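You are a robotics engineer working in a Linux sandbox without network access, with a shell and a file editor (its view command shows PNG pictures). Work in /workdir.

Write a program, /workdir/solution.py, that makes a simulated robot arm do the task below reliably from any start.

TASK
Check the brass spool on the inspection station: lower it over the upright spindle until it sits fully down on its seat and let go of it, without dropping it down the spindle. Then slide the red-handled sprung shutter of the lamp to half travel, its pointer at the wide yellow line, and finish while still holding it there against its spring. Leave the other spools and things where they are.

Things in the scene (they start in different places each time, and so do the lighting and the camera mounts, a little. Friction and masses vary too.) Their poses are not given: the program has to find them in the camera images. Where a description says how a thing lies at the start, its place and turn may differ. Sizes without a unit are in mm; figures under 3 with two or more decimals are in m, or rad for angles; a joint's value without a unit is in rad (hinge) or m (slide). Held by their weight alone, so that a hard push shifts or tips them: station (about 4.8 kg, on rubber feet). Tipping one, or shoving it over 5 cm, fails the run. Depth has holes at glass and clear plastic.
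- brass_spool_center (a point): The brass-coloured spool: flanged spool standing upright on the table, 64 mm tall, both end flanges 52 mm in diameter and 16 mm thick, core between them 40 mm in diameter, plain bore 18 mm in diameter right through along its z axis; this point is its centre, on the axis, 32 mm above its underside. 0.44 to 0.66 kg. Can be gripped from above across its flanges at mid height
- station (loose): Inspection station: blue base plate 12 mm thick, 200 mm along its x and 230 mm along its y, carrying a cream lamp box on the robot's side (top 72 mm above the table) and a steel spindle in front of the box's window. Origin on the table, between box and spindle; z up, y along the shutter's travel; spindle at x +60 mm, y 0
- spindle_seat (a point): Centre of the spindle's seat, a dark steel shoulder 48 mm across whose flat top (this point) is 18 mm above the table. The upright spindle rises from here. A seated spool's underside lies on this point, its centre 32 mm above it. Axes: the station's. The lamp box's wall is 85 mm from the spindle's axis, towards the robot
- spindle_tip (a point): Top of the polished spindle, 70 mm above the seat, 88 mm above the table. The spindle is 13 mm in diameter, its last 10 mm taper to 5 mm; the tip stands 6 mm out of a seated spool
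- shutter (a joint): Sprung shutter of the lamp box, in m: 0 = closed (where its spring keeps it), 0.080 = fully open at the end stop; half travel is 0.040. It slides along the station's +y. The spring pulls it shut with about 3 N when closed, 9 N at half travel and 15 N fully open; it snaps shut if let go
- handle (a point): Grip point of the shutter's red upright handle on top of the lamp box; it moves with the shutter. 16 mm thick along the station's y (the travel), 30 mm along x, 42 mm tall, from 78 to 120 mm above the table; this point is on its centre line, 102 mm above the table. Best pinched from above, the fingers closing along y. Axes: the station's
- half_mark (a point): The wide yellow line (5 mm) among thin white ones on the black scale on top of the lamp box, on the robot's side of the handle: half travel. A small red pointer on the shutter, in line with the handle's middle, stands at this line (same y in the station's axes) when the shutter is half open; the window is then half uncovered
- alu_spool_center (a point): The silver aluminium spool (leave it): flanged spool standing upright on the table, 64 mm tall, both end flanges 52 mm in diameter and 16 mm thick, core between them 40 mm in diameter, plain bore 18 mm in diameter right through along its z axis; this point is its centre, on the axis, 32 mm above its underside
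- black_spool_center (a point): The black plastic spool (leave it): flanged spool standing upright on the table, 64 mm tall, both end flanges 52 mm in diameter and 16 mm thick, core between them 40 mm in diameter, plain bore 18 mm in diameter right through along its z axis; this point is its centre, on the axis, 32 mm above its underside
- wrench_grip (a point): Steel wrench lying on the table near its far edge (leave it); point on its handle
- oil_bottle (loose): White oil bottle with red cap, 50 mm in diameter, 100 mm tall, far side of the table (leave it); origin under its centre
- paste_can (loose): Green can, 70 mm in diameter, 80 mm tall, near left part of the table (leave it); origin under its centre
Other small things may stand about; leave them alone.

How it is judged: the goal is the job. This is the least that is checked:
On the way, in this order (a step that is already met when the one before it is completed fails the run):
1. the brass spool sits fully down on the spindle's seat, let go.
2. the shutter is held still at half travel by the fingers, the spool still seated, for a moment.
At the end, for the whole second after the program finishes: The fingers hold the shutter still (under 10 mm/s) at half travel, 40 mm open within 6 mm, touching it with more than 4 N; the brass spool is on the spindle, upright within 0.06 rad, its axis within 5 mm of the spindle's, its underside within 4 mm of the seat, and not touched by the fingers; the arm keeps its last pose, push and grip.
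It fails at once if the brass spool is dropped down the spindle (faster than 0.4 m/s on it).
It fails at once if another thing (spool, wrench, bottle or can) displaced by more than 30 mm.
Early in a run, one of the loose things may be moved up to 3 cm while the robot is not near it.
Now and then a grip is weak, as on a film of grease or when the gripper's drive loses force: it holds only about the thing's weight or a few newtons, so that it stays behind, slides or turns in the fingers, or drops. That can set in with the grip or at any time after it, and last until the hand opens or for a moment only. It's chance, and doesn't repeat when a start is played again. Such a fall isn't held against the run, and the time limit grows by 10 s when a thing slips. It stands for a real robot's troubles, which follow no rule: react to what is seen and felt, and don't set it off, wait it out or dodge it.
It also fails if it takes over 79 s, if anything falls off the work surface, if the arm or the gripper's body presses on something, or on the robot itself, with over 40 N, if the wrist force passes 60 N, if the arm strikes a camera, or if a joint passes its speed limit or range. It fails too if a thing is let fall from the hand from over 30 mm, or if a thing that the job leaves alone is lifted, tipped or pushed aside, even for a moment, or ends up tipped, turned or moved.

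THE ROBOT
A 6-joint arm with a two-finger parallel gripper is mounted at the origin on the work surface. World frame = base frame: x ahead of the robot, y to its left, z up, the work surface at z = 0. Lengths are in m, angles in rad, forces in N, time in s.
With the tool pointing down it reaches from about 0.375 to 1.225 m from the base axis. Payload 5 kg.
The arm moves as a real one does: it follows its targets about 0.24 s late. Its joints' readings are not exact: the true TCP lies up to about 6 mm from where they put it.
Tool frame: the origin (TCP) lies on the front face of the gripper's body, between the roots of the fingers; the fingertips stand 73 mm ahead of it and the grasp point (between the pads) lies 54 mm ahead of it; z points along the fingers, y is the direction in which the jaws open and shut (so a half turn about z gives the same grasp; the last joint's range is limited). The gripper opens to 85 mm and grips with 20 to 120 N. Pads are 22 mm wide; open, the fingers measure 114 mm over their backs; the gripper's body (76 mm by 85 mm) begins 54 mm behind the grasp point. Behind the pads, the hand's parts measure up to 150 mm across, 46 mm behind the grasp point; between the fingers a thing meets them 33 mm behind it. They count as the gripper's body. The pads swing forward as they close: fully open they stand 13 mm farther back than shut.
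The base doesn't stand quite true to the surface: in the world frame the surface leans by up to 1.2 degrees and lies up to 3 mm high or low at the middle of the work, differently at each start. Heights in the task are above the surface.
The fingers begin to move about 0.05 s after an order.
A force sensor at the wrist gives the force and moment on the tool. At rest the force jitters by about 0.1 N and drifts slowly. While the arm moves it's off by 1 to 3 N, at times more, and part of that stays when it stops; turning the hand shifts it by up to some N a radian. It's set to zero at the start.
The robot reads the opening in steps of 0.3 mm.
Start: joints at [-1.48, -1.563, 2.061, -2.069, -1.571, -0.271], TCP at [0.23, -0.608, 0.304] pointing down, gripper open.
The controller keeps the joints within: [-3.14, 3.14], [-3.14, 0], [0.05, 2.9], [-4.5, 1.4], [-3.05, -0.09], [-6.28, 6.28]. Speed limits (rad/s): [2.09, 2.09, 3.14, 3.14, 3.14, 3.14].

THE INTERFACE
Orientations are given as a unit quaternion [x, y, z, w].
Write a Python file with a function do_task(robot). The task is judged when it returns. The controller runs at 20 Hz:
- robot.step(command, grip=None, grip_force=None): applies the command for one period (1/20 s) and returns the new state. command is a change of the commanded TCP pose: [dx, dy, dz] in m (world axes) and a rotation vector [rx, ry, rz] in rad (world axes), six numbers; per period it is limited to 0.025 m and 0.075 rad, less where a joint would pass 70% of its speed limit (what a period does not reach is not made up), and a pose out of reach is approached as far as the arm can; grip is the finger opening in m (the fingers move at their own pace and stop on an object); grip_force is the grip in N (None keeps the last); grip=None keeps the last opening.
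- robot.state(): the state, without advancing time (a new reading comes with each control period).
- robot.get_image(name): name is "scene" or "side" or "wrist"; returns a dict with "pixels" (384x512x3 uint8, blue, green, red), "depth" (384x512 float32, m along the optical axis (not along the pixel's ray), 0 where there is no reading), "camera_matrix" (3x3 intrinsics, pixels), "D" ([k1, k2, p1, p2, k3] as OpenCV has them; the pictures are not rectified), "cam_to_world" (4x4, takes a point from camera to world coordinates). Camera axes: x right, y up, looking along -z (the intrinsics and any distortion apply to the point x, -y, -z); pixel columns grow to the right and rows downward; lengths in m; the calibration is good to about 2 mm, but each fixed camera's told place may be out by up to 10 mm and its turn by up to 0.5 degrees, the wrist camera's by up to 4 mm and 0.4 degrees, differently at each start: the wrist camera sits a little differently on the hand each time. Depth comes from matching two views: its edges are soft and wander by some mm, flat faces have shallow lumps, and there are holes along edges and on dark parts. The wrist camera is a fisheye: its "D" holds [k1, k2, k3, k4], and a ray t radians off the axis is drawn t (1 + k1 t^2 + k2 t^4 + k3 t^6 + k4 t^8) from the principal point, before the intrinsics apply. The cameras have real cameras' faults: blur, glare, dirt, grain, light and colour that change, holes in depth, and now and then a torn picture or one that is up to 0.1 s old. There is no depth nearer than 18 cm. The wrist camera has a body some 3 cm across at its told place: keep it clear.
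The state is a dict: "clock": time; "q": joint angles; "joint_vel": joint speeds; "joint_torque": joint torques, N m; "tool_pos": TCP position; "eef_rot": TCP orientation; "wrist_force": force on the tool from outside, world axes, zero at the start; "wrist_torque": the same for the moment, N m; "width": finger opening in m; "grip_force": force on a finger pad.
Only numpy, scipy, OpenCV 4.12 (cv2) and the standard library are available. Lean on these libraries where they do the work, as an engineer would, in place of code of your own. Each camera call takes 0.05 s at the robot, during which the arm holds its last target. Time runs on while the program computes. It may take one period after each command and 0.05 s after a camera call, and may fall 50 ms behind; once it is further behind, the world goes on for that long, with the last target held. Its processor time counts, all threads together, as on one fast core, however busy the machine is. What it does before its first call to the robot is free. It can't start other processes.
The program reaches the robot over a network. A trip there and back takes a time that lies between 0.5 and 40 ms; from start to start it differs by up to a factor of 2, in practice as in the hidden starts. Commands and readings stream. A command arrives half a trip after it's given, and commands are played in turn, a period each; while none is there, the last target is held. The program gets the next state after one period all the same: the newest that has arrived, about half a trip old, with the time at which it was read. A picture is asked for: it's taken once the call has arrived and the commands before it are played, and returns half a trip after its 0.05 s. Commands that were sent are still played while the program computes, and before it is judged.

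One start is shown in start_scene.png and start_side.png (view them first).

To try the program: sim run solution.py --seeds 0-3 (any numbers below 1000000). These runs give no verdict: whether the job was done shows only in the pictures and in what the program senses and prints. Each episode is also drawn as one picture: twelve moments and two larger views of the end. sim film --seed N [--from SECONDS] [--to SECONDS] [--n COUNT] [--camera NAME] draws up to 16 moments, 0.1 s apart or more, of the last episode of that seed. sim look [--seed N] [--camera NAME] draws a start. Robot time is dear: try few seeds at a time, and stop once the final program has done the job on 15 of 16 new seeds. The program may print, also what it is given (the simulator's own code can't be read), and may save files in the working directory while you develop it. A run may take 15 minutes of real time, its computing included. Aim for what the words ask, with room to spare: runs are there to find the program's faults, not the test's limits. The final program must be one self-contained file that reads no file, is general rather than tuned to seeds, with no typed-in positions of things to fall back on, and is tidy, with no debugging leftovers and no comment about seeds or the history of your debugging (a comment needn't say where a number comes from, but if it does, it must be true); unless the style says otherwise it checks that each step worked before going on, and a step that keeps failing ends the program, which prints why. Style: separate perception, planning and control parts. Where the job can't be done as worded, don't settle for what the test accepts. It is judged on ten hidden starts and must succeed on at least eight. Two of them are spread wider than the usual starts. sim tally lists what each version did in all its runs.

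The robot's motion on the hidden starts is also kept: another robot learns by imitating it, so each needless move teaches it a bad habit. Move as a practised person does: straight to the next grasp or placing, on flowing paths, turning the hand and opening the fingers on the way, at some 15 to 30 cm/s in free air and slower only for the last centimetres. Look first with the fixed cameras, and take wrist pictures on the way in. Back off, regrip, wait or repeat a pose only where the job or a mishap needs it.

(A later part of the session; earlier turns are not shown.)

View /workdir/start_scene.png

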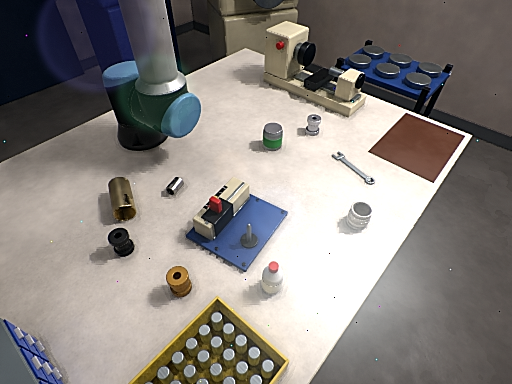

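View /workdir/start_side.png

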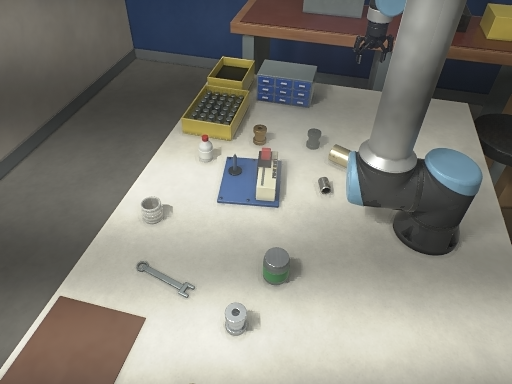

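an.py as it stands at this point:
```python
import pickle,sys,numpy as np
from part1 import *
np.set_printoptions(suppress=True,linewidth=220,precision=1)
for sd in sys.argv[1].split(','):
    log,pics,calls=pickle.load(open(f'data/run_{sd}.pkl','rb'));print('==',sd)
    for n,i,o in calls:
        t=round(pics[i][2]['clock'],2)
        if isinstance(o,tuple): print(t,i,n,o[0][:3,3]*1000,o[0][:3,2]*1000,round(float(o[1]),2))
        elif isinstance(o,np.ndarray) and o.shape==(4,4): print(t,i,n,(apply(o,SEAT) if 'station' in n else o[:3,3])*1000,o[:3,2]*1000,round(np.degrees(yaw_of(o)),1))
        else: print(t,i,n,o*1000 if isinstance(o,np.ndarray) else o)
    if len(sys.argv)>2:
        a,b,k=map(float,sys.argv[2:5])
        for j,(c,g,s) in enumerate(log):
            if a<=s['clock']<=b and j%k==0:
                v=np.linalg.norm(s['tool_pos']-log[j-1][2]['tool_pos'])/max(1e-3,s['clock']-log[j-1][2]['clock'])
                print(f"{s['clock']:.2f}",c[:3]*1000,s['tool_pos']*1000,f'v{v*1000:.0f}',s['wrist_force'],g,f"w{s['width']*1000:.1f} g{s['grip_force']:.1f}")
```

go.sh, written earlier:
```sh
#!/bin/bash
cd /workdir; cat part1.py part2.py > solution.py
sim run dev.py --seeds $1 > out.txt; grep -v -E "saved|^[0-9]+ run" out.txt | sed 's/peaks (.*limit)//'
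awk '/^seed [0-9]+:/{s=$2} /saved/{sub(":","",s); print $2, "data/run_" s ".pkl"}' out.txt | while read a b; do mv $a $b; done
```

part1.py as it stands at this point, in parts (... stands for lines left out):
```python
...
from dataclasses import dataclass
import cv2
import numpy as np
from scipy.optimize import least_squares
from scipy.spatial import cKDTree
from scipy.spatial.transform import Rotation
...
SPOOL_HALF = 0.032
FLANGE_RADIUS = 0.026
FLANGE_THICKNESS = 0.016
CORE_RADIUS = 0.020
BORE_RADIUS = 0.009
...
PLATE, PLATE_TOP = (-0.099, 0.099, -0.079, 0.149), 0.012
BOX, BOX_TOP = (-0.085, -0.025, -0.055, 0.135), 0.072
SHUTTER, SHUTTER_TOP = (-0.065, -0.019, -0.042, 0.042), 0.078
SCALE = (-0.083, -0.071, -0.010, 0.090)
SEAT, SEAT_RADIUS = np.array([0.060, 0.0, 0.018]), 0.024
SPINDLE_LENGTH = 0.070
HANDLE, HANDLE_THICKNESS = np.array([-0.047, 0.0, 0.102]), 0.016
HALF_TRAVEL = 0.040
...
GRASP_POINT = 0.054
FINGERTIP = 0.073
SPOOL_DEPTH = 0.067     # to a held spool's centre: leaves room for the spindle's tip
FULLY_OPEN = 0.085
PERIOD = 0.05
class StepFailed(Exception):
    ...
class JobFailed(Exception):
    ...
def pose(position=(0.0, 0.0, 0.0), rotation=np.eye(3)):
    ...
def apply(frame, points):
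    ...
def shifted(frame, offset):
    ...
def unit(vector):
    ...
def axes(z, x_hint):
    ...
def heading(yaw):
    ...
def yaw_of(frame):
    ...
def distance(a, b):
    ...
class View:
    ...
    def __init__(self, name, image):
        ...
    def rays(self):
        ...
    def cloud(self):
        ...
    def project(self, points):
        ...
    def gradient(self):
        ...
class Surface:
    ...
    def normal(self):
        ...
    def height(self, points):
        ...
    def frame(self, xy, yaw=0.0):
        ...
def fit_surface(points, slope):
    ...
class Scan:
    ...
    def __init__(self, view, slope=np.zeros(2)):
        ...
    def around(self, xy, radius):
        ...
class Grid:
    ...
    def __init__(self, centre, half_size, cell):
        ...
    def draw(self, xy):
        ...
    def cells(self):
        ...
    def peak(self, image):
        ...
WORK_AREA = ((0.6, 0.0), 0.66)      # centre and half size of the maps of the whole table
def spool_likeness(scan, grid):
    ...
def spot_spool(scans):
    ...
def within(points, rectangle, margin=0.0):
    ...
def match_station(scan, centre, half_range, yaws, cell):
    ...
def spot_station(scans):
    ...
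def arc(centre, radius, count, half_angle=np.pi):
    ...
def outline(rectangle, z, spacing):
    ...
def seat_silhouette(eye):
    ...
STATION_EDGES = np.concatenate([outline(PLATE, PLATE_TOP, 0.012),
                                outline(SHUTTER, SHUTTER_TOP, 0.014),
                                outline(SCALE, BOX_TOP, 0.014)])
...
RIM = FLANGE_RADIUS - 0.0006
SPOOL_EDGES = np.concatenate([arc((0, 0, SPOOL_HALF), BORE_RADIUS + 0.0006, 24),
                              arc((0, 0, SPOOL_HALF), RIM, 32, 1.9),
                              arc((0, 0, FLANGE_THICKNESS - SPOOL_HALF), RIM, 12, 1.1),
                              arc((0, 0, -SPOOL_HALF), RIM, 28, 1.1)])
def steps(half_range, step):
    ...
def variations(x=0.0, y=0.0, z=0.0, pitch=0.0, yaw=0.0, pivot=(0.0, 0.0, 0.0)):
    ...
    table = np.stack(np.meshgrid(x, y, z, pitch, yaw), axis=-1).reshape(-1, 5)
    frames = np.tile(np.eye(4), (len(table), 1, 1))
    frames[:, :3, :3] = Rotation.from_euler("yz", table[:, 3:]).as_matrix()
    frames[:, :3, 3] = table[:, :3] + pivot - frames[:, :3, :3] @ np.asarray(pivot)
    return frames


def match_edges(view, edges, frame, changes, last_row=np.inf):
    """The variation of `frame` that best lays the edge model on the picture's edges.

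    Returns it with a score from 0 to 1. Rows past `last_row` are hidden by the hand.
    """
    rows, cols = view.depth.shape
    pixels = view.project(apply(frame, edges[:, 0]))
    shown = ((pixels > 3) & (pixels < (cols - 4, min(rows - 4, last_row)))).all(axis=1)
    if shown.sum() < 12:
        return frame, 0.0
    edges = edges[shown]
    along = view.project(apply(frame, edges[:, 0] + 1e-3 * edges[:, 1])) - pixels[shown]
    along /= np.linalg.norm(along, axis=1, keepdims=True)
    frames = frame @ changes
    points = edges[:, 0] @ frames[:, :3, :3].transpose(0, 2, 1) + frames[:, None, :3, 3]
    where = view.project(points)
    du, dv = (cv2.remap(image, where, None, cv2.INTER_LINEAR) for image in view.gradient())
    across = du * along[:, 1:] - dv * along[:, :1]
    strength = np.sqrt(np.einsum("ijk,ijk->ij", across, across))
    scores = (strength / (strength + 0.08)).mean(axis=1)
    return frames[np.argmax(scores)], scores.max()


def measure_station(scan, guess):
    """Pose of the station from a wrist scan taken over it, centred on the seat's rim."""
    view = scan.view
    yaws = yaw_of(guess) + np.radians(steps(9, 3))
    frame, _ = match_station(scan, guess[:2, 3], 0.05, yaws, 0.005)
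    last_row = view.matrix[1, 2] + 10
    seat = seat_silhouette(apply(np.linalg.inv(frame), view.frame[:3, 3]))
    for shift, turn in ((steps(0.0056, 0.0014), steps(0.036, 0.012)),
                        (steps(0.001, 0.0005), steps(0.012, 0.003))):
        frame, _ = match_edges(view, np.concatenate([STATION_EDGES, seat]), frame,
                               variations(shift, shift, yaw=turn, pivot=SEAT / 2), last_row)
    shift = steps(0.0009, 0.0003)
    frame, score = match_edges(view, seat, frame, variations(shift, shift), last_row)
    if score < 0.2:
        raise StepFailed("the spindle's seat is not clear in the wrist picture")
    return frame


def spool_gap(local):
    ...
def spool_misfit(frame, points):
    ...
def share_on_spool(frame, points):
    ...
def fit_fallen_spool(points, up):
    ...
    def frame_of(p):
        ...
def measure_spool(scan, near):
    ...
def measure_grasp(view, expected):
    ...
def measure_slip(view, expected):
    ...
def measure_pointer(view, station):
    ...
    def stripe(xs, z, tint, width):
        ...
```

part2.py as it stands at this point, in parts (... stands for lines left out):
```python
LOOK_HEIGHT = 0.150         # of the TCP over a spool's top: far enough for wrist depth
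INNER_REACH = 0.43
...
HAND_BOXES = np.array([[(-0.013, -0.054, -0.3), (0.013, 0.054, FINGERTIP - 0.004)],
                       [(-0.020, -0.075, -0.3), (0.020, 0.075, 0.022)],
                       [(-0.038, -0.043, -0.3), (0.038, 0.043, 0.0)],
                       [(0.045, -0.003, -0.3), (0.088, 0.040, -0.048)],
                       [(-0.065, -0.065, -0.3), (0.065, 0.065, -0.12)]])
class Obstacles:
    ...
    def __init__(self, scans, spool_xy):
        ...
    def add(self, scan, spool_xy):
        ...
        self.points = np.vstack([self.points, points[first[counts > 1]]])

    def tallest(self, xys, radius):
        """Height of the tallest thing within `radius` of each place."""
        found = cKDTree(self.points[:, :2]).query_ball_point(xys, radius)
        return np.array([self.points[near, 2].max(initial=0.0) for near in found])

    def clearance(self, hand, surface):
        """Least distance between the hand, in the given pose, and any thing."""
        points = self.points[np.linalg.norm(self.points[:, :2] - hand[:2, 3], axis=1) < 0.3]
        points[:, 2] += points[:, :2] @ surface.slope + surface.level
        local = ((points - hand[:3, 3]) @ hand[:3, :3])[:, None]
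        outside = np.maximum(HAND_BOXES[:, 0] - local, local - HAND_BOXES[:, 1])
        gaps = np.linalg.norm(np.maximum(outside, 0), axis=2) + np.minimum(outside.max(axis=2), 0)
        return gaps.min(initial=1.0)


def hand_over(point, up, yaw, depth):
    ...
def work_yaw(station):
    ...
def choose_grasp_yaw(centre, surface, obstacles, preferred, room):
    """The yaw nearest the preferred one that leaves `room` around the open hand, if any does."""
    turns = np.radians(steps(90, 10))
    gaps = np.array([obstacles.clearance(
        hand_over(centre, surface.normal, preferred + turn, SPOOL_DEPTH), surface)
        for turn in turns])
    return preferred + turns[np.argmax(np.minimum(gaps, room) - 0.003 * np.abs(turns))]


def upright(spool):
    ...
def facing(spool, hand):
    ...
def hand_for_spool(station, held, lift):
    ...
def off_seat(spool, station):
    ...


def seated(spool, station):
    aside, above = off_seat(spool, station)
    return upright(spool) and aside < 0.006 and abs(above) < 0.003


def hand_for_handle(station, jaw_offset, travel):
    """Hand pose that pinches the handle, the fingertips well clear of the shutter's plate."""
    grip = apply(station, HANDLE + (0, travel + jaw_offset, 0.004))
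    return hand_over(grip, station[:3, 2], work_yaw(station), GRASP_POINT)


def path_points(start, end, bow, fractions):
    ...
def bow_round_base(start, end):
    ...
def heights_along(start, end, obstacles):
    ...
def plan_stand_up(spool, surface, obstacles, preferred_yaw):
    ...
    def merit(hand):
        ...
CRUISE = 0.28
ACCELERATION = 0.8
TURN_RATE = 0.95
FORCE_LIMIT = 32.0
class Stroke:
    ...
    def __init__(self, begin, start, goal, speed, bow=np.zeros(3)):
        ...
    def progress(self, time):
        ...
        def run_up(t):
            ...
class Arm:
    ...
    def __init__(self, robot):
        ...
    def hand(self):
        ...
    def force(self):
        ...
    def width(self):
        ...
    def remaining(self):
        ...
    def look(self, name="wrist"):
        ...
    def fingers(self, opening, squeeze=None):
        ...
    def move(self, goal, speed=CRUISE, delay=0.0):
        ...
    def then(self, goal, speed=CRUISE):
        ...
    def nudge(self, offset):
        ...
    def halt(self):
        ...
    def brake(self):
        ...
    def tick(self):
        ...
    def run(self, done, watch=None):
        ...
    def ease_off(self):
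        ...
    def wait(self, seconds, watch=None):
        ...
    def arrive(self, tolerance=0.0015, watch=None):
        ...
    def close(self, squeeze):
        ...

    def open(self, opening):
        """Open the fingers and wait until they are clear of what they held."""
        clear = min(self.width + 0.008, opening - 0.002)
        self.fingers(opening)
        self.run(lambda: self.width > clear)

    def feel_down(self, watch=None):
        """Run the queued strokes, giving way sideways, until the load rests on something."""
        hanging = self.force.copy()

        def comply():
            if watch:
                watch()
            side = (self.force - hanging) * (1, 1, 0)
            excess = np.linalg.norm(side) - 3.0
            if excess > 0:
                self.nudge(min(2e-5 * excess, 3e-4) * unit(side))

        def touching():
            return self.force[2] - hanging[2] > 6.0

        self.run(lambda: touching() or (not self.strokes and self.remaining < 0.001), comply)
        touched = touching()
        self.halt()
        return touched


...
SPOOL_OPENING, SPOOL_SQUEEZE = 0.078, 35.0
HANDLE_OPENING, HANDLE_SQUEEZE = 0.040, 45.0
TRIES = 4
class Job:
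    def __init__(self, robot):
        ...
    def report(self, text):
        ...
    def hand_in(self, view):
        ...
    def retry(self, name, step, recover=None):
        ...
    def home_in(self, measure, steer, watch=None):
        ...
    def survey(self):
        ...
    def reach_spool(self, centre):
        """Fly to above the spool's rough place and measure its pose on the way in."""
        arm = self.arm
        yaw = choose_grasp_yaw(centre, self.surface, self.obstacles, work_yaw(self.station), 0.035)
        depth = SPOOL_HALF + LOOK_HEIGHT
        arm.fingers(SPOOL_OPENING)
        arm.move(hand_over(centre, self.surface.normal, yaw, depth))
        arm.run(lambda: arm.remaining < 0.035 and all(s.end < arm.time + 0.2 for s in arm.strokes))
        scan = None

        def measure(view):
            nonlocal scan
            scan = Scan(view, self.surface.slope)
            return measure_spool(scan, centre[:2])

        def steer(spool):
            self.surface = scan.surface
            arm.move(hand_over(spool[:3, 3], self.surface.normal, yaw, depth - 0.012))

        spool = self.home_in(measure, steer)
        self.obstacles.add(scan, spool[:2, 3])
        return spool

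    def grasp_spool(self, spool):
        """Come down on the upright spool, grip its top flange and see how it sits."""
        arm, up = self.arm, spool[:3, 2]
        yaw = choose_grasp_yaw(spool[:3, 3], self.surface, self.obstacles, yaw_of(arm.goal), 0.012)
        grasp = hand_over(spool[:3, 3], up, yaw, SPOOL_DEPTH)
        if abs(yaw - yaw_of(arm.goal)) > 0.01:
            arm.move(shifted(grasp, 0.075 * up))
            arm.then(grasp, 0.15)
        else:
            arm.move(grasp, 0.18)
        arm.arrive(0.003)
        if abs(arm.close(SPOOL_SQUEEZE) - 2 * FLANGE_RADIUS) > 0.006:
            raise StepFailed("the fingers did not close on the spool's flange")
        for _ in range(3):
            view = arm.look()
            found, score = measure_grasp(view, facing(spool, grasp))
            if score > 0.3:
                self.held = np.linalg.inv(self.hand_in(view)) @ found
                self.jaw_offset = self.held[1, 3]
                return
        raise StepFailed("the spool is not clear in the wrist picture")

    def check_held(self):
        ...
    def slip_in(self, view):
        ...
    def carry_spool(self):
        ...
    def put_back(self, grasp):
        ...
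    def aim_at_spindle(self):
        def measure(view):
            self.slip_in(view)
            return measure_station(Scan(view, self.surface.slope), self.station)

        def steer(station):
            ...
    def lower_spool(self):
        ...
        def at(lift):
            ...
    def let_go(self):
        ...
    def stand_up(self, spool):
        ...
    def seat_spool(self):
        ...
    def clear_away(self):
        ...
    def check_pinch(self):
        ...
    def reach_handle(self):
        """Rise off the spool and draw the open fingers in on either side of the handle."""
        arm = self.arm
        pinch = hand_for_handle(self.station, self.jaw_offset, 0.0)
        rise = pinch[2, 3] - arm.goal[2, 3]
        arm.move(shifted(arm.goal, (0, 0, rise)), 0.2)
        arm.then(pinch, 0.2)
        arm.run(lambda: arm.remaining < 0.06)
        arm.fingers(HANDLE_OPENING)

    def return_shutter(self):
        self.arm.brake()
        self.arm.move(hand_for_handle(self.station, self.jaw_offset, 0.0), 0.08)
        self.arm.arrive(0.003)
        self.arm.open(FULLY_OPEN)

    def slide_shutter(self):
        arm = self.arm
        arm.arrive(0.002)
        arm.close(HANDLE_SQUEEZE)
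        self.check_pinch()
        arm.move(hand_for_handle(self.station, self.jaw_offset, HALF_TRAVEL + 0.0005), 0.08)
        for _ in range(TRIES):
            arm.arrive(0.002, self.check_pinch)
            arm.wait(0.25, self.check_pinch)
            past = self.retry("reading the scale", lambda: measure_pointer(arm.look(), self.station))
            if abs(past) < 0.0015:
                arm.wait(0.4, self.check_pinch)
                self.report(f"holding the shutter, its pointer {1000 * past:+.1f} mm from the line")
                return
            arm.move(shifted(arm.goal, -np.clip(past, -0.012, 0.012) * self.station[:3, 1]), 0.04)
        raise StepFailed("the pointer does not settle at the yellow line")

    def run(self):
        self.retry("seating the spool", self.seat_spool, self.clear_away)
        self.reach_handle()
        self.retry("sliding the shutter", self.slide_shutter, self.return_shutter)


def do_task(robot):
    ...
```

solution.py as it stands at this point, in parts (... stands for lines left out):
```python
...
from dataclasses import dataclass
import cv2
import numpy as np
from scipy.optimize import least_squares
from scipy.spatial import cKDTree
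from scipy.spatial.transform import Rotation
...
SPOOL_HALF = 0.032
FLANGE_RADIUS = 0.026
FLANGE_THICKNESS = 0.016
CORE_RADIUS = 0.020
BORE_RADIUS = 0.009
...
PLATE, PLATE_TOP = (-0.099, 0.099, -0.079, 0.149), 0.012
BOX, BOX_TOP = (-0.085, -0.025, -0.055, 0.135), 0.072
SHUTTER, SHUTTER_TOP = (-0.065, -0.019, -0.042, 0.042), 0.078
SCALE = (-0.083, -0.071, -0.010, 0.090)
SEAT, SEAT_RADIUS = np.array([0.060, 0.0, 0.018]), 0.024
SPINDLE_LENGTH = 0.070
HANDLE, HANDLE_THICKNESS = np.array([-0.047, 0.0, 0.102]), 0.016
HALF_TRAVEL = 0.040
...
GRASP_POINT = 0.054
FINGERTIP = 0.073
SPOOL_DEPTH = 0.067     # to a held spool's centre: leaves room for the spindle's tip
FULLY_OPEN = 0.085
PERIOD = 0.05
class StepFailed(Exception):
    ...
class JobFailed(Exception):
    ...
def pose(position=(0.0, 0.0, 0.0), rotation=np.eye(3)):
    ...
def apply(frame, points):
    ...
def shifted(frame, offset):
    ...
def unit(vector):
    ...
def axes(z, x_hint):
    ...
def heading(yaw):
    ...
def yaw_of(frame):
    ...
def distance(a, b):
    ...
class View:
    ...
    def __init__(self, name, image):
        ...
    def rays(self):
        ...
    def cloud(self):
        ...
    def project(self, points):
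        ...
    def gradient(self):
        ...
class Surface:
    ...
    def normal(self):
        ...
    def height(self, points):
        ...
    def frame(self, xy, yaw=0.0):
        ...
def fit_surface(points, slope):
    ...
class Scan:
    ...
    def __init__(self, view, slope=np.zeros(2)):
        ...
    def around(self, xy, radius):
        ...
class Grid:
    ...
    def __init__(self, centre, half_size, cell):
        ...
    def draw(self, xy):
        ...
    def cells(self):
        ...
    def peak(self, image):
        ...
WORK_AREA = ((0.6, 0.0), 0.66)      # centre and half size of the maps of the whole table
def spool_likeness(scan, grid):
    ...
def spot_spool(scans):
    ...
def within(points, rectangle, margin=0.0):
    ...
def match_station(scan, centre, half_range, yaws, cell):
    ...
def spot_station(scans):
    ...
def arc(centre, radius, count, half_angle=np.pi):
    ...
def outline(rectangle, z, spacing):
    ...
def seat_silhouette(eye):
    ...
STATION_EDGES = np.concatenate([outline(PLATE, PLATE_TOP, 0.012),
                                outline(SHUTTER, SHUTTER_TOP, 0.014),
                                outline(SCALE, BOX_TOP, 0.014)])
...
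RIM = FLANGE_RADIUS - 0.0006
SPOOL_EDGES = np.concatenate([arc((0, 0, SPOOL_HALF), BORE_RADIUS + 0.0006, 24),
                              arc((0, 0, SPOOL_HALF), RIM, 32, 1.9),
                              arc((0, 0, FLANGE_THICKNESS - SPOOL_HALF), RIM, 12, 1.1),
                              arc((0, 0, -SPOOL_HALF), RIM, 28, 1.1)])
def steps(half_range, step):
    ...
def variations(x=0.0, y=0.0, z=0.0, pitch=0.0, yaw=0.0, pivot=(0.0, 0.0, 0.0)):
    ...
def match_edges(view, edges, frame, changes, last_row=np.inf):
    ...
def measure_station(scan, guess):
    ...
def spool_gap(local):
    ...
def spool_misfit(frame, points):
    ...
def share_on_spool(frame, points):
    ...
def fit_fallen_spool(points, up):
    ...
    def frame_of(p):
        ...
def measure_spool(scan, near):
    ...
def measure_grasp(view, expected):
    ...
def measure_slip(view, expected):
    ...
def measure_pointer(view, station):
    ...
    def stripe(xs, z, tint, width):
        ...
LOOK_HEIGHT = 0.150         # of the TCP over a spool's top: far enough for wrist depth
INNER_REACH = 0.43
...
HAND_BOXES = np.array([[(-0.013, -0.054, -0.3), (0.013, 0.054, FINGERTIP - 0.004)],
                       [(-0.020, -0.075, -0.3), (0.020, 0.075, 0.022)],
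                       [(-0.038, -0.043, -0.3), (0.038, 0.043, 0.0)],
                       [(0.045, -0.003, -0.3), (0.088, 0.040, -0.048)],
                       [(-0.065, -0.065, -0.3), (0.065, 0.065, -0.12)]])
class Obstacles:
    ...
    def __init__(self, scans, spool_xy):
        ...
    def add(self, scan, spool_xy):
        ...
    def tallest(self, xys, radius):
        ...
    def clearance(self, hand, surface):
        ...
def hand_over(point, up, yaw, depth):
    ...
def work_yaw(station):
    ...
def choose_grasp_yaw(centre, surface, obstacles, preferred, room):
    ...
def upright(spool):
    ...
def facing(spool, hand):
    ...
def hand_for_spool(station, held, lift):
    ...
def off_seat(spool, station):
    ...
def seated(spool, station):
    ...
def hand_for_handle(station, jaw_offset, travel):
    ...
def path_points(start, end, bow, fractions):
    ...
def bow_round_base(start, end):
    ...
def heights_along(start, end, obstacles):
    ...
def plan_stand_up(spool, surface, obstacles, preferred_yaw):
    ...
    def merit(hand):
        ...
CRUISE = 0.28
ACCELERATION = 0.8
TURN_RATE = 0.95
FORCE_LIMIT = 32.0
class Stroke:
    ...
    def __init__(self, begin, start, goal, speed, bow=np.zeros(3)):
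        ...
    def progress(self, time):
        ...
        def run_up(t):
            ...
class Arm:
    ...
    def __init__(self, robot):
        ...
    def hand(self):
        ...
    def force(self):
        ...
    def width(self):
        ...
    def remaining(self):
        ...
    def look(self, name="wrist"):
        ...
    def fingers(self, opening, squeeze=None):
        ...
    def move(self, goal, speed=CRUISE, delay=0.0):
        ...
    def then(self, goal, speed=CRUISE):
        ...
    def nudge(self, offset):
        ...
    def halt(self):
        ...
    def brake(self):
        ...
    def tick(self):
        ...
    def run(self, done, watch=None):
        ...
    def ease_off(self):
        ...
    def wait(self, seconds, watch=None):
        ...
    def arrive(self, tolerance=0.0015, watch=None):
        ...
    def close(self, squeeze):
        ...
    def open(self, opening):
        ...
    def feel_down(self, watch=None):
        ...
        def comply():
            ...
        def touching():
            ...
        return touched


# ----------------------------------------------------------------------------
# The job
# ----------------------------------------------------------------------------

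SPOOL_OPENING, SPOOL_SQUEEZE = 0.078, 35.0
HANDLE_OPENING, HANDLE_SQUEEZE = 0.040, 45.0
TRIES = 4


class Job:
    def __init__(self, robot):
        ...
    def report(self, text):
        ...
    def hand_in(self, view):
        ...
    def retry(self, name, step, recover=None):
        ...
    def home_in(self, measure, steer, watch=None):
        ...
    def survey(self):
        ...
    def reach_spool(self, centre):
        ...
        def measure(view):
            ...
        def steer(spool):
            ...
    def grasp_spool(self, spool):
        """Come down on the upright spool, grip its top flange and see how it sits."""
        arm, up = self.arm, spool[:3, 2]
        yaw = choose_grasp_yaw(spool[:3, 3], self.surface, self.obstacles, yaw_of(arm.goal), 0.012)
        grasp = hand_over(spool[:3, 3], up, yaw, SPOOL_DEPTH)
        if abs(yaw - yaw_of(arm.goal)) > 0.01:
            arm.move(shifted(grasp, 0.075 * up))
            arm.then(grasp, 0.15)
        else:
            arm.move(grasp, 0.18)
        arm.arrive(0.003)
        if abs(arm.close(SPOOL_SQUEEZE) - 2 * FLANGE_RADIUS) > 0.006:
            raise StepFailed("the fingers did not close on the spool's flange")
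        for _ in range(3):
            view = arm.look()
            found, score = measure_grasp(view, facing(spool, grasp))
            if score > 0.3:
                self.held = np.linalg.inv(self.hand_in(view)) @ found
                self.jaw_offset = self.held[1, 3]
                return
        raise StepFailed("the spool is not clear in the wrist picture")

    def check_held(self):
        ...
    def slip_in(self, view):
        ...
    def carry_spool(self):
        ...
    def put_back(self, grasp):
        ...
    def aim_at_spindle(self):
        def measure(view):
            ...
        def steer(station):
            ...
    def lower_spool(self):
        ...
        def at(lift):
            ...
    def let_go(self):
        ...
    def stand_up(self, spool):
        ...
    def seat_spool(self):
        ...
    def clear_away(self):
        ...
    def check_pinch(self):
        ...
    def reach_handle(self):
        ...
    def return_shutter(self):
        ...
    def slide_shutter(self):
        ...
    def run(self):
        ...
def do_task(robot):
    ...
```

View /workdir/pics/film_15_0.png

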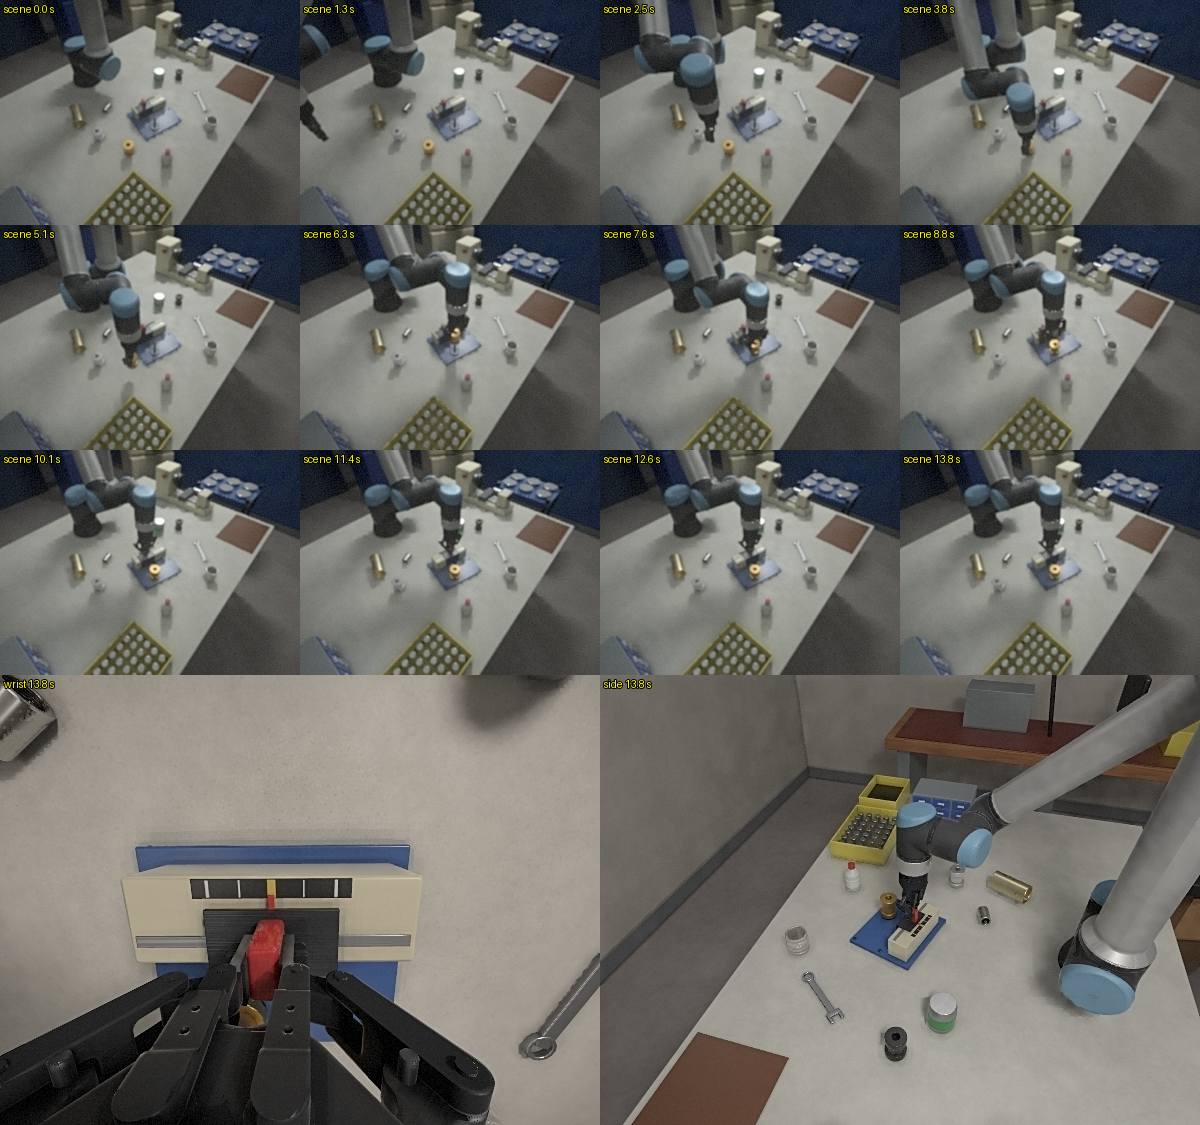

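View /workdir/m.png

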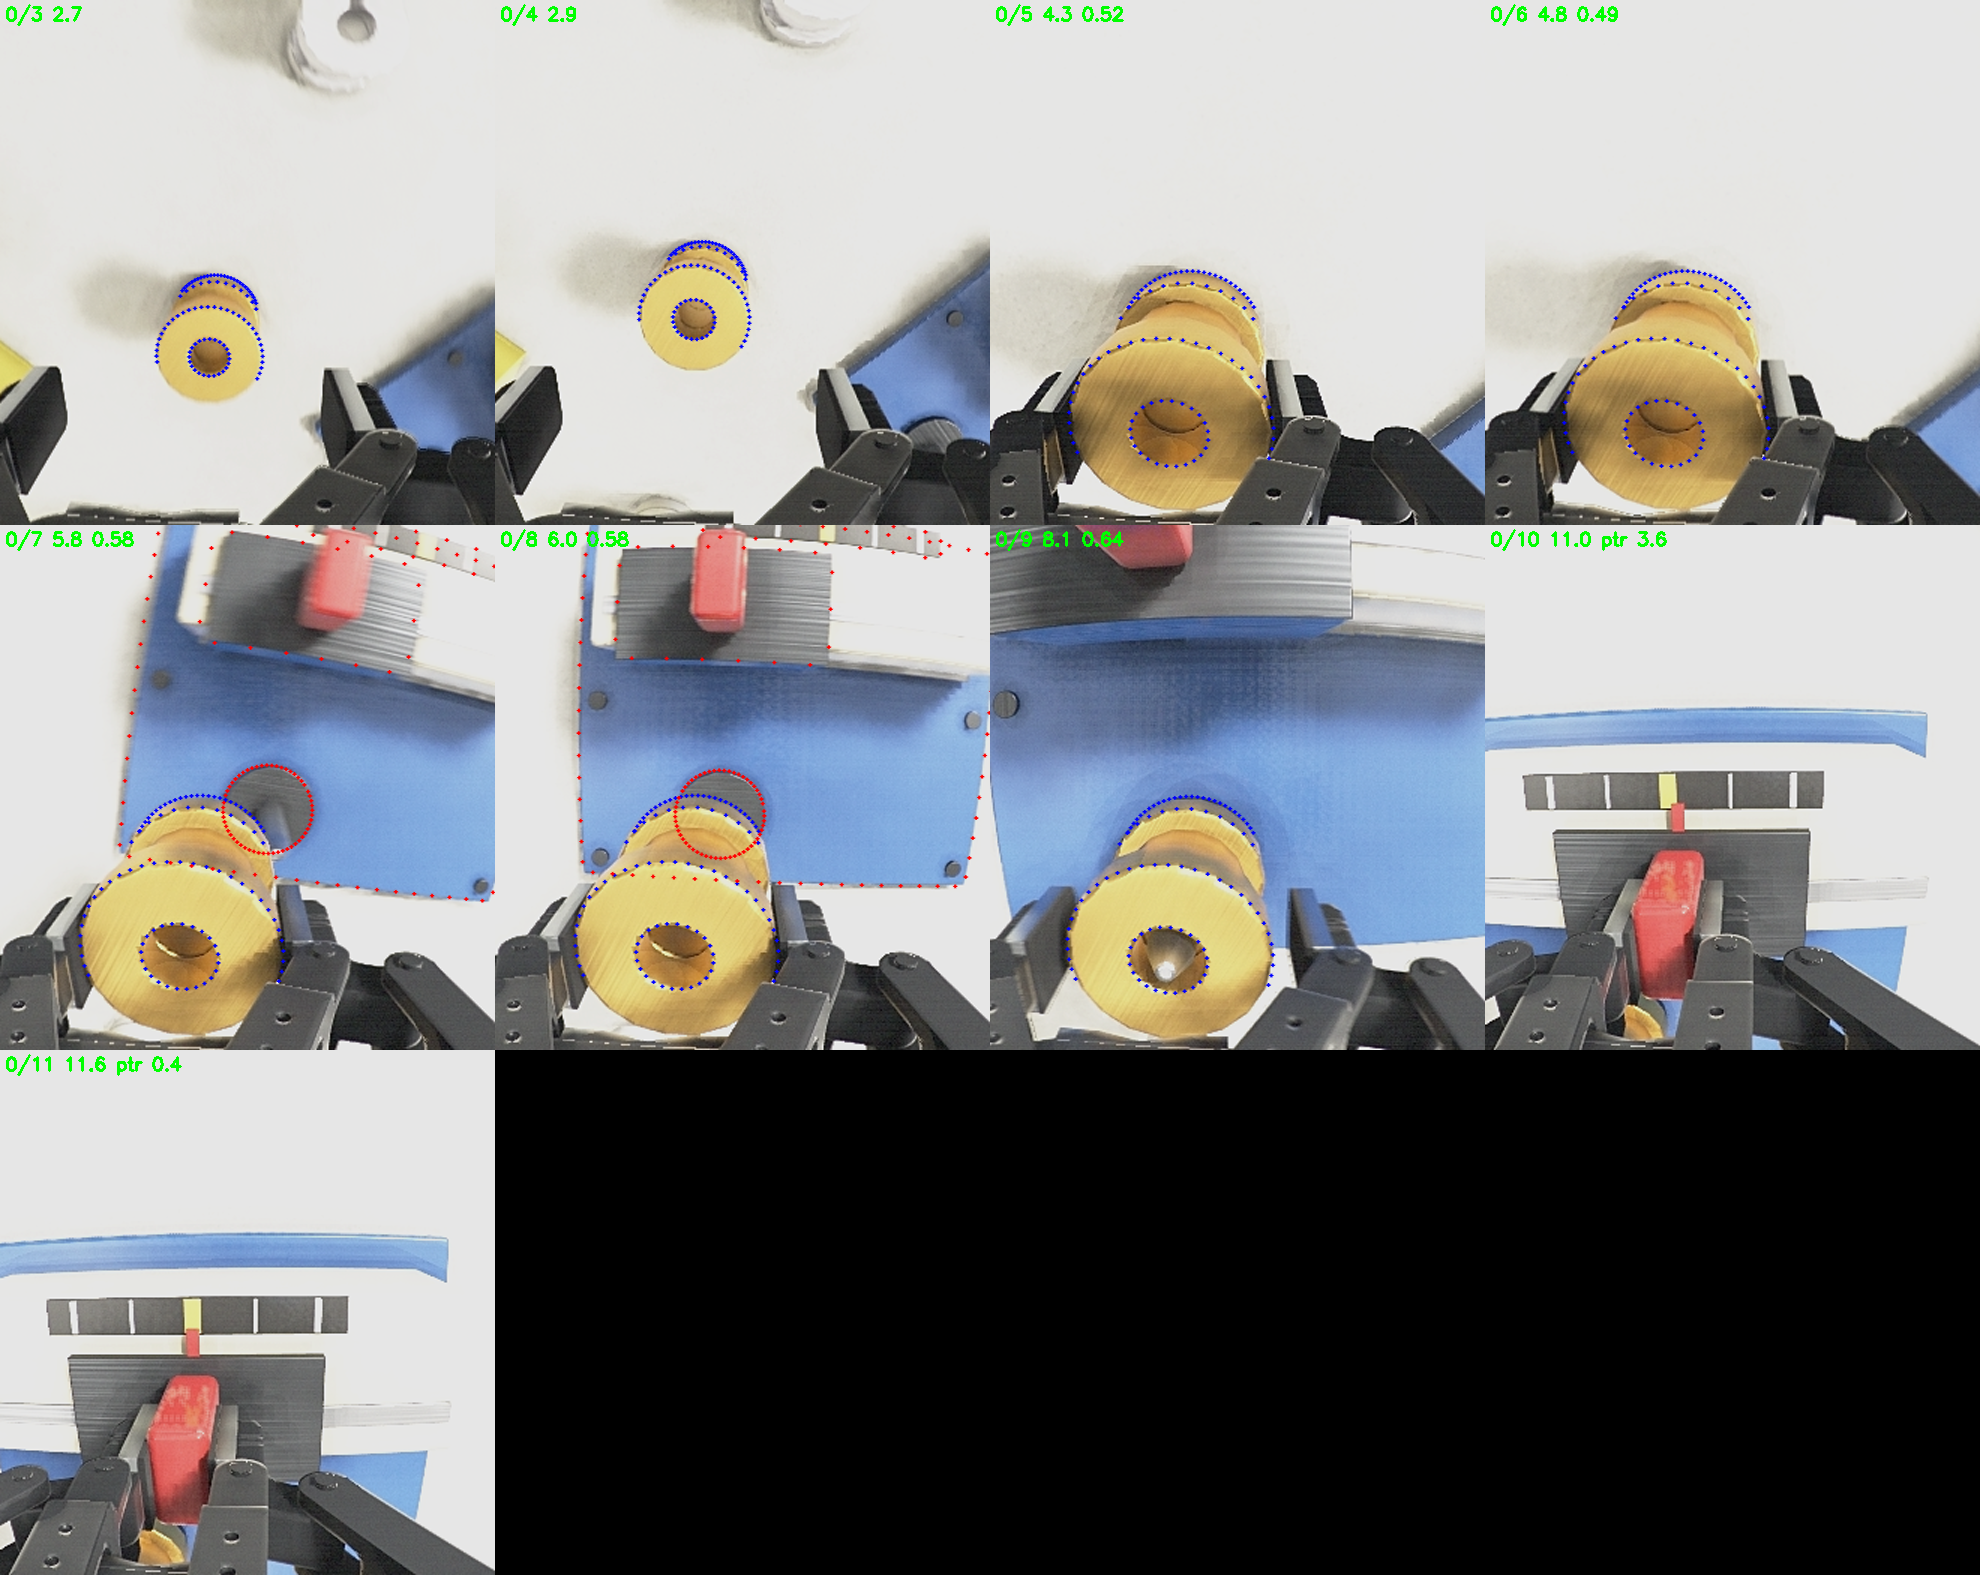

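```bash
cd /workdir; cat > ed.py <<'E'
def edit(path,*pairs):
    s=open(path).read()
    for a,b in pairs:
        assert s.count(a)==1,(s.count(a),a)
        s=s.replace(a,b)
    open(path,'w').write(s)
E
python3 - <<'E'
from ed import edit
edit('part1.py',
("changes, last_row=np.inf):","changes, hidden=None):"),
("Rows past `last_row` are hidden by the hand.","`hidden` masks pixels that are to be left out."),
("""    shown = ((pixels > 3) & (pixels < (cols - 4, min(rows - 4, last_row)))).all(axis=1)
""","""    shown = ((pixels > 3) & (pixels < (cols - 4, rows - 4))).all(axis=1)
    if hidden is not None:
        u, v = pixels[shown].astype(int).T
        shown[shown] = hidden[v, u] == 0
"""),
('''def measure_station(scan, guess):
    """Pose of the station from a wrist scan taken over it, centred on the seat's rim."""
''','''def hand_mask(view, spool):
    """The part of a wrist picture that the fingers and the held spool fill."""
    mask = np.zeros(view.depth.shape, np.uint8)
    mask[round(view.matrix[1, 2]) + 40:] = 1
    hull = cv2.convexHull(view.project(apply(spool, SPOOL_EDGES[:, 0]))).astype(np.int32)
    cv2.fillConvexPoly(mask, hull, 1)
    return cv2.dilate(mask, np.ones((11, 11), np.uint8))


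def measure_station(scan, guess, hidden):
    """Pose of the station from a wrist scan taken over it: by depth, then by its edges."""
'''),
("""    last_row = view.matrix[1, 2] + 10
""",""),
("""    for shift, turn in ((steps(0.0056, 0.0014), steps(0.036, 0.012)),
                        (steps(0.001, 0.0005), steps(0.012, 0.003))):
        frame, _ = match_edges(view, np.concatenate([STATION_EDGES, seat]), frame,
                               variations(shift, shift, yaw=turn, pivot=SEAT / 2), last_row)
    shift = steps(0.0009, 0.0003)
    frame, score = match_edges(view, seat, frame, variations(shift, shift), last_row)
    if score < 0.2:
        raise StepFailed("the spindle's seat is not clear in the wrist picture")
    return frame
""","""    edges = np.concatenate([STATION_EDGES, seat])
    for shift, turn in ((steps(0.0056, 0.0014), steps(0.036, 0.012)),
                        (steps(0.0012, 0.0004), steps(0.009, 0.003))):
        frame, score = match_edges(view, edges, frame, variations(shift, shift, yaw=turn), hidden)
    if score < 0.22:
        raise StepFailed("the station's edges are not clear in the wrist picture")
    return frame
"""))
edit('part2.py',
("(0, travel + jaw_offset, 0.004)","(0, -jaw_offset, 0.004)"),
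("def hand_for_handle(station, jaw_offset, travel):","def hand_for_handle(station, jaw_offset):"),
("pinches the handle, the fingertips well clear of the shutter's plate","pinches the closed shutter's handle, the fingertips well clear of its plate"),
("pinch = hand_for_handle(self.station, self.jaw_offset, 0.0)","pinch = hand_for_handle(self.station, self.jaw_offset)"),
("self.jaw_offset, 0.0), 0.08)","self.jaw_offset), 0.08)"),
('''    def clearance(self, hand, surface):
        """Least distance between the hand, in the given pose, and any thing."""
        points = self.points[np.linalg.norm(self.points[:, :2] - hand[:2, 3], axis=1) < 0.3]
''','''    def clearance(self, hand, surface, taller_than=0.0):
        """Least distance between the hand, in the given pose, and any thing."""
        near = np.linalg.norm(self.points[:, :2] - hand[:2, 3], axis=1) < 0.3
        points = self.points[near & (self.points[:, 2] > taller_than)]
'''),
("SPOOL_DEPTH), surface)","SPOOL_DEPTH), surface, 0.024)"),
("work_yaw(self.station), 0.035)","work_yaw(self.station), 0.03)"),
("depth - 0.012","depth - 0.022"),
("        arm.arrive(0.003)\n        if abs(arm.close(SPOOL_SQ","        arm.arrive(0.005)\n        if abs(arm.close(SPOOL_SQ"),
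("""            side = (self.force - hanging) * (1, 1, 0)
            excess = np.linalg.norm(side) - 3.0
            if excess > 0:
                self.nudge(min(2e-5 * excess, 3e-4) * unit(side))
""","""            self.give_way(hanging, np.array([0.0, 0.0, 1.0]))
"""),
("    def feel_down(",'''    def give_way(self, free_force, direction):
        """Yield a little to any load across the direction of travel."""
        load = self.force - free_force
        side = load - (load @ direction) * direction
        excess = np.linalg.norm(side) - 3.0
        if excess > 0:
            self.nudge(1e-5 * excess * unit(side))

    def feel_down('''),
("            return measure_station(Scan(view, self.surface.slope), self.station)",
"""            hidden = hand_mask(view, self.hand_in(view) @ self.held)
            return measure_station(Scan(view, self.surface.slope), self.station, hidden)"""),
)
s=open('part2.py').read()
a=s.index("    def slide_shutter");b=s.index("    def run(self):\n        self.retry")
s=s[:a]+'''    def read_scale(self):
        return self.retry("reading the scale", lambda: measure_pointer(self.arm.look(), self.station))

    def slide_shutter(self):
        """Pinch the handle and slide it until the pointer stands at the yellow line."""
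        arm, travel = self.arm, self.station[:3, 1]
        arm.arrive(0.004)
        free_force = arm.force.copy()
        arm.close(HANDLE_SQUEEZE)
        self.check_pinch()

        def comply():
            self.check_pinch()
            arm.give_way(free_force, travel)

        past = self.read_scale()
        if abs(past + HALF_TRAVEL) > 0.006:
            past = -HALF_TRAVEL
        for _ in range(TRIES):
            arm.move(shifted(arm.goal, -past * travel), 0.09)
            arm.arrive(0.003, comply)
            arm.wait(0.3, comply)
            past = self.read_scale()
            if abs(past) < 0.0015:
                arm.wait(0.4, self.check_pinch)
                self.report(f"holding the shutter, its pointer {1000 * past:+.1f} mm from the line")
                return
            past = np.clip(past, -0.012, 0.012)
        raise StepFailed("the pointer does not settle at the yellow line")

'''+s[b:]
open('part2.py','w').write(s)
E
./go.sh 1-6; python3 an.py 1,2,3,4,5,6
```

```text
seed 1: ran (13.47 s, 0.19 s of it while the program computed)
  : {'wrist_N': 11.76, 'joint_speed': 0.41}
  printed:
      8.3 s  the spool is seated
     11.7 s  holding the shutter, its pointer -0.4 mm from the line
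seed 2: ran (13.73 s, 0.2 s of it while the program computed)
  : {'wrist_N': 14.12, 'joint_speed': 0.41}
  printed:
      8.7 s  the spool is seated
     11.9 s  holding the shutter, its pointer -0.5 mm from the line
seed 3: ran (15.56 s, 0.2 s of it while the program computed)
  : {'wrist_N': 15.76, 'joint_speed': 0.38}
  printed:
     10.5 s  the spool is seated
     13.8 s  holding the shutter, its pointer -0.0 mm from the line
seed 4: ran (13.35 s, 0.21 s of it while the program computed)
  : {'wrist_N': 14.66, 'joint_speed': 0.41}
  printed:
      8.3 s  the spool is seated
     11.6 s  holding the shutter, its pointer -0.3 mm from the line
seed 5: stopped at 4.91 s: the force at the wrist passed 60 N (4.91 s, 0.13 s of it while the program computed)
  : {'wrist_N': 64.28, 'joint_speed': 0.43}
  printed:
      4.7 s  the spool has slid 15 mm in the fingers
seed 6: ran (13.69 s, 0.12 s of it while the program computed)
  : {'wrist_N': 13.89, 'joint_speed': 0.44}
  printed:
      8.6 s  the spool is seated
     11.9 s  holding the shutter, its pointer -0.5 mm from the line
seed 1 drawn, picture: /workdir/pics/film_21_1.png
seed 2 drawn, picture: /workdir/pics/film_21_2.png
seed 3 drawn, picture: /workdir/pics/film_21_3.png
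seed 4 drawn, picture: /workdir/pics/film_21_4.png
seed 5 drawn, picture: /workdir/pics/film_21_5.png
seed 6 drawn, picture: /workdir/pics/film_21_6.png
== 1
0.22 2 spot_station [619.5 -36.5  12. ] [ 17.6  -1.4 999.8] 14.0
0.22 2 spot_spool [ 534.7 -409.4   63.7]
0.22 2 choose_grasp_yaw 3.3861368088756
2.47 3 measure_spool [ 536.3 -418.9   34.9] [   4.    -1.7 1000. ] -173.1
2.68 4 measure_spool [ 536.1 -418.7   34.7] [   4.2   -2.  1000. ] 175.1
2.68 4 choose_grasp_yaw -2.8970381196242094
3.99 5 measure_grasp [ 536.  -422.2   34.7] [   4.2   -2.  1000. ] 0.59
4.45 6 measure_slip [ 535.4 -421.4   48.3] [   5.9   -4.3 1000. ] 0.56
6.12 7 measure_slip [612.2 -82.3 135.5] [ 16.9  -2.1 999.9] 0.63
6.12 7 measure_station [625.1 -39.7  18.8] [   7.    -6.1 1000. ] 14.4
6.33 8 measure_slip [620.  -44.1 134.6] [ 17.9  -2.  999.8] 0.59
6.33 8 measure_station [624.3 -39.1  18.5] [   7.6   -6.3 1000. ] 14.9
8.39 9 measure_grasp [624.6 -39.6  50.9] [  8.   -6.5 999.9] 0.7
10.05 10 measure_pointer -0.0392952646193731
11.27 11 measure_pointer -0.00038909533708724603
== 2
0.23 2 spot_station [703.1 -45.9  14.7] [ -7.6 -19.9 999.8] -14.0
0.23 2 spot_spool [ 576.7 -297.1   63. ]
0.23 2 choose_grasp_yaw 2.897231746384988
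2.98 3 measure_spool [ 572.3 -313.    28. ] [-13.8 -21.6 999.7] 163.5
3.19 4 measure_spool [ 572.5 -312.7   27.8] [-13.9 -21.9 999.7] 143.9
3.19 4 choose_grasp_yaw 2.89703041536468
4.5 5 measure_grasp [ 572.8 -312.8   27.8] [-13.9 -21.9 999.7] 0.53
4.97 6 measure_slip [ 572.1 -311.9   41.4] [-11.8 -23.8 999.6] 0.51
6.17 7 measure_slip [686.1 -82.1 137.2] [ -7.6 -20.6 999.8] 0.58
6.17 7 measure_station [711.3 -29.6  19. ] [-11.5 -24.6 999.6] -15.2
6.39 8 measure_slip [698.5 -55.6 138.2] [ -7.1 -20.4 999.8] 0.58
6.39 8 measure_station [711.2 -29.   18.7] [-11.2 -24.9 999.6] -14.8
8.75 9 measure_grasp [710.8 -30.1  50.9] [-10.3 -25.2 999.6] 0.65
10.37 10 measure_pointer -0.03878200008431338
11.53 11 measure_pointer -0.0005017379089015395
== 3
0.23 2 spot_station [651.5 -94.9  19.1] [-22.   -1.1 999.8] 3.0
0.23 2 spot_spool [510.7 344.5  63.3]
0.23 2 choose_grasp_yaw 3.1938849747668376
4.33 3 measure_spool [492.7 345.7  33.3] [-23.5 -13.4 999.6] -167.4
4.53 4 measure_spool [492.2 345.1  33.3] [-23.4 -13.3 999.6] 166.1
4.53 4 choose_grasp_yaw -3.0895921025639304
5.89 5 measure_grasp [491.6 345.1  33.3] [-23.4 -13.3 999.6] 0.74
6.35 6 measure_slip [490.4 344.   48. ] [-20.4 -12.4 999.7] 0.74
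8.22 7 measure_slip [639.7 -68.6 141.8] [-21.2  -2.  999.8] 0.62
8.22 7 measure_station [652.1 -99.5  20. ] [-29.4 -10.8 999.5] 2.8
8.43 8 measure_slip [646.9 -90.1 141.4] [-21.2  -1.7 999.8] 0.61
8.43 8 measure_station [652.1 -98.5  20.1] [-29.7 -10.5 999.5] 2.3
10.53 9 measure_grasp [651.1 -98.8  52.8] [-28.7 -11.  999.5] 0.72
12.14 10 measure_pointer -0.03935703797786726
13.35 11 measure_pointer -1.9969731443157668e-05
== 4
0.21 2 spot_station [655.5 -78.5  17.9] [ 15.8   0.4 999.9] -14.0
0.21 2 spot_spool [ 550.9 -300.6   63.5]
0.21 2 choose_grasp_yaw 2.897084287987742
2.98 3 measure_spool [ 548.1 -309.9   34.8] [  -0.2    0.6 1000. ] 165.8
3.17 4 measure_spool [ 548.5 -309.5   34.6] [   0.1    0.4 1000. ] 147.6
3.17 4 choose_grasp_yaw 2.897084273213198
4.48 5 measure_grasp [ 548.2 -309.8   34.6] [   0.1    0.4 1000. ] 0.6
4.93 6 measure_slip [ 547.5 -309.1   49.3] [   2.1   -1.6 1000. ] 0.58
6.14 7 measure_slip [ 642.2 -113.   140.9] [  -5.1    4.5 1000. ] 0.61
6.14 7 measure_station [660.3 -84.2  18.9] [   2.4   -2.  1000. ] -15.4
6.34 8 measure_slip [653.9 -86.2 140.5] [ 15.6  -0.2 999.9] 0.57
6.34 8 measure_station [660.2 -83.7  18.7] [   2.6   -2.5 1000. ] -15.0
8.4 9 measure_grasp [660.4 -84.2  51.1] [   2.9   -2.7 1000. ] 0.66
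10.0 10 measure_pointer -0.0393439877150764
11.15 11 measure_pointer -0.0002566521404654479
Traceback (most recent call last):
  File "/workdir/an.py", line 5, in <module>
    log,pics,calls=pickle.load(open(f'data/run_{sd}.pkl','rb'));print('==',sd)
                               ~~~~^^^^^^^^^^^^^^^^^^^^^^^^^^^
FileNotFoundError: [Errno 2] No such file or directory: 'data/run_5.pkl'
```

```bash
cd /workdir; sim film --seed 5 --from 4.0 --to 4.9 --n 8 --camera wrist
cat > probe2.py <<'E'
exec(open('/workdir/solution.py').read())
def do_task(robot):
    j=Job(robot);a=j.arm
    sp=j.reach_spool(j.survey())
    globals()['SPOOL_SQUEEZE']=20.0
    j.grasp_spool(sp); z=a.hand[2,3]
    for i in range(40):
        a.nudge(np.array([0,0,-.00015]));a.tick()
        if i%3==0: print(round((a.hand[2,3]-z)*1000,1),a.force.round(1),round(a.state['grip_force'],1))
        if np.linalg.norm(a.force)>50: break
E
sim run probe2.py --seeds 4-5
```

```text
picture: /workdir/pics/part_0_5.png
seed 4: ran (7.67 s, 0.09 s of it while the program computed)
  peaks (forces smoothed over 0.04 s; joint_speed as a share of its limit): {'wrist_N': 40.4, 'joint_speed': 0.41}
  printed:
    0.0 [-2.2  2.5 12.5] 19.2
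    -0.0 [-2.5  3.1 15.4] 19.2
    -0.2 [-3.4  3.7 20.7] 19.3
    -0.3 [-3.7  4.8 26.8] 19.4
    -0.4 [-4.7  5.4 33. ] 19.6
    -0.5 [-5.4  6.2 39. ] 19.7
    -0.8 [-4.4  5.9 38.1] 19.3
    -1.2 [-3.5  6.2 38.1] 19.0
    -1.6 [-2.2  5.8 37.9] 18.5
    -2.1 [-1.6  5.5 37.8] 18.0
    -2.5 [-1.3  5.3 37.7] 17.6
    -3.0 [-0.4  5.3 34.6] 16.9
    -3.4 [ 0.7  4.3 34.9] 16.5
    -3.9 [ 1.   3.5 32.4] 15.9
seed 5: ran (7.52 s, 0.09 s of it while the program computed)
  peaks (forces smoothed over 0.04 s; joint_speed as a share of its limit): {'wrist_N': 43.7, 'joint_speed': 0.43}
  printed:
    -0.0 [-2.6  1.6 13.6] 18.9
    -0.1 [-3.   2.1 17. ] 19.0
    -0.2 [-3.9  2.7 22.6] 19.2
    -0.3 [-4.9  3.3 29.1] 19.4
    -0.4 [-6.2  4.1 35.6] 19.6
    -0.5 [-7.2  5.6 41.6] 19.9
    -0.8 [-6.4  5.5 42.9] 19.9
    -1.2 [-4.3  5.1 40.7] 19.9
    -1.7 [-3.8  5.6 42. ] 20.0
    -2.1 [-4.   6.1 42.7] 19.6
    -2.5 [-1.8  5.7 41. ] 19.1
    -2.9 [-0.8  5.2 39.4] 18.7
    -3.4 [-0.6  4.6 36.8] 18.1
    -3.9 [ 0.9  5.  36.9] 17.6
seed 4 drawn, picture: /workdir/pics/film_23_4.png
seed 5 drawn, picture: /workdir/pics/film_23_5.png
2 run
```

View /workdir/pics/part_0_5.png

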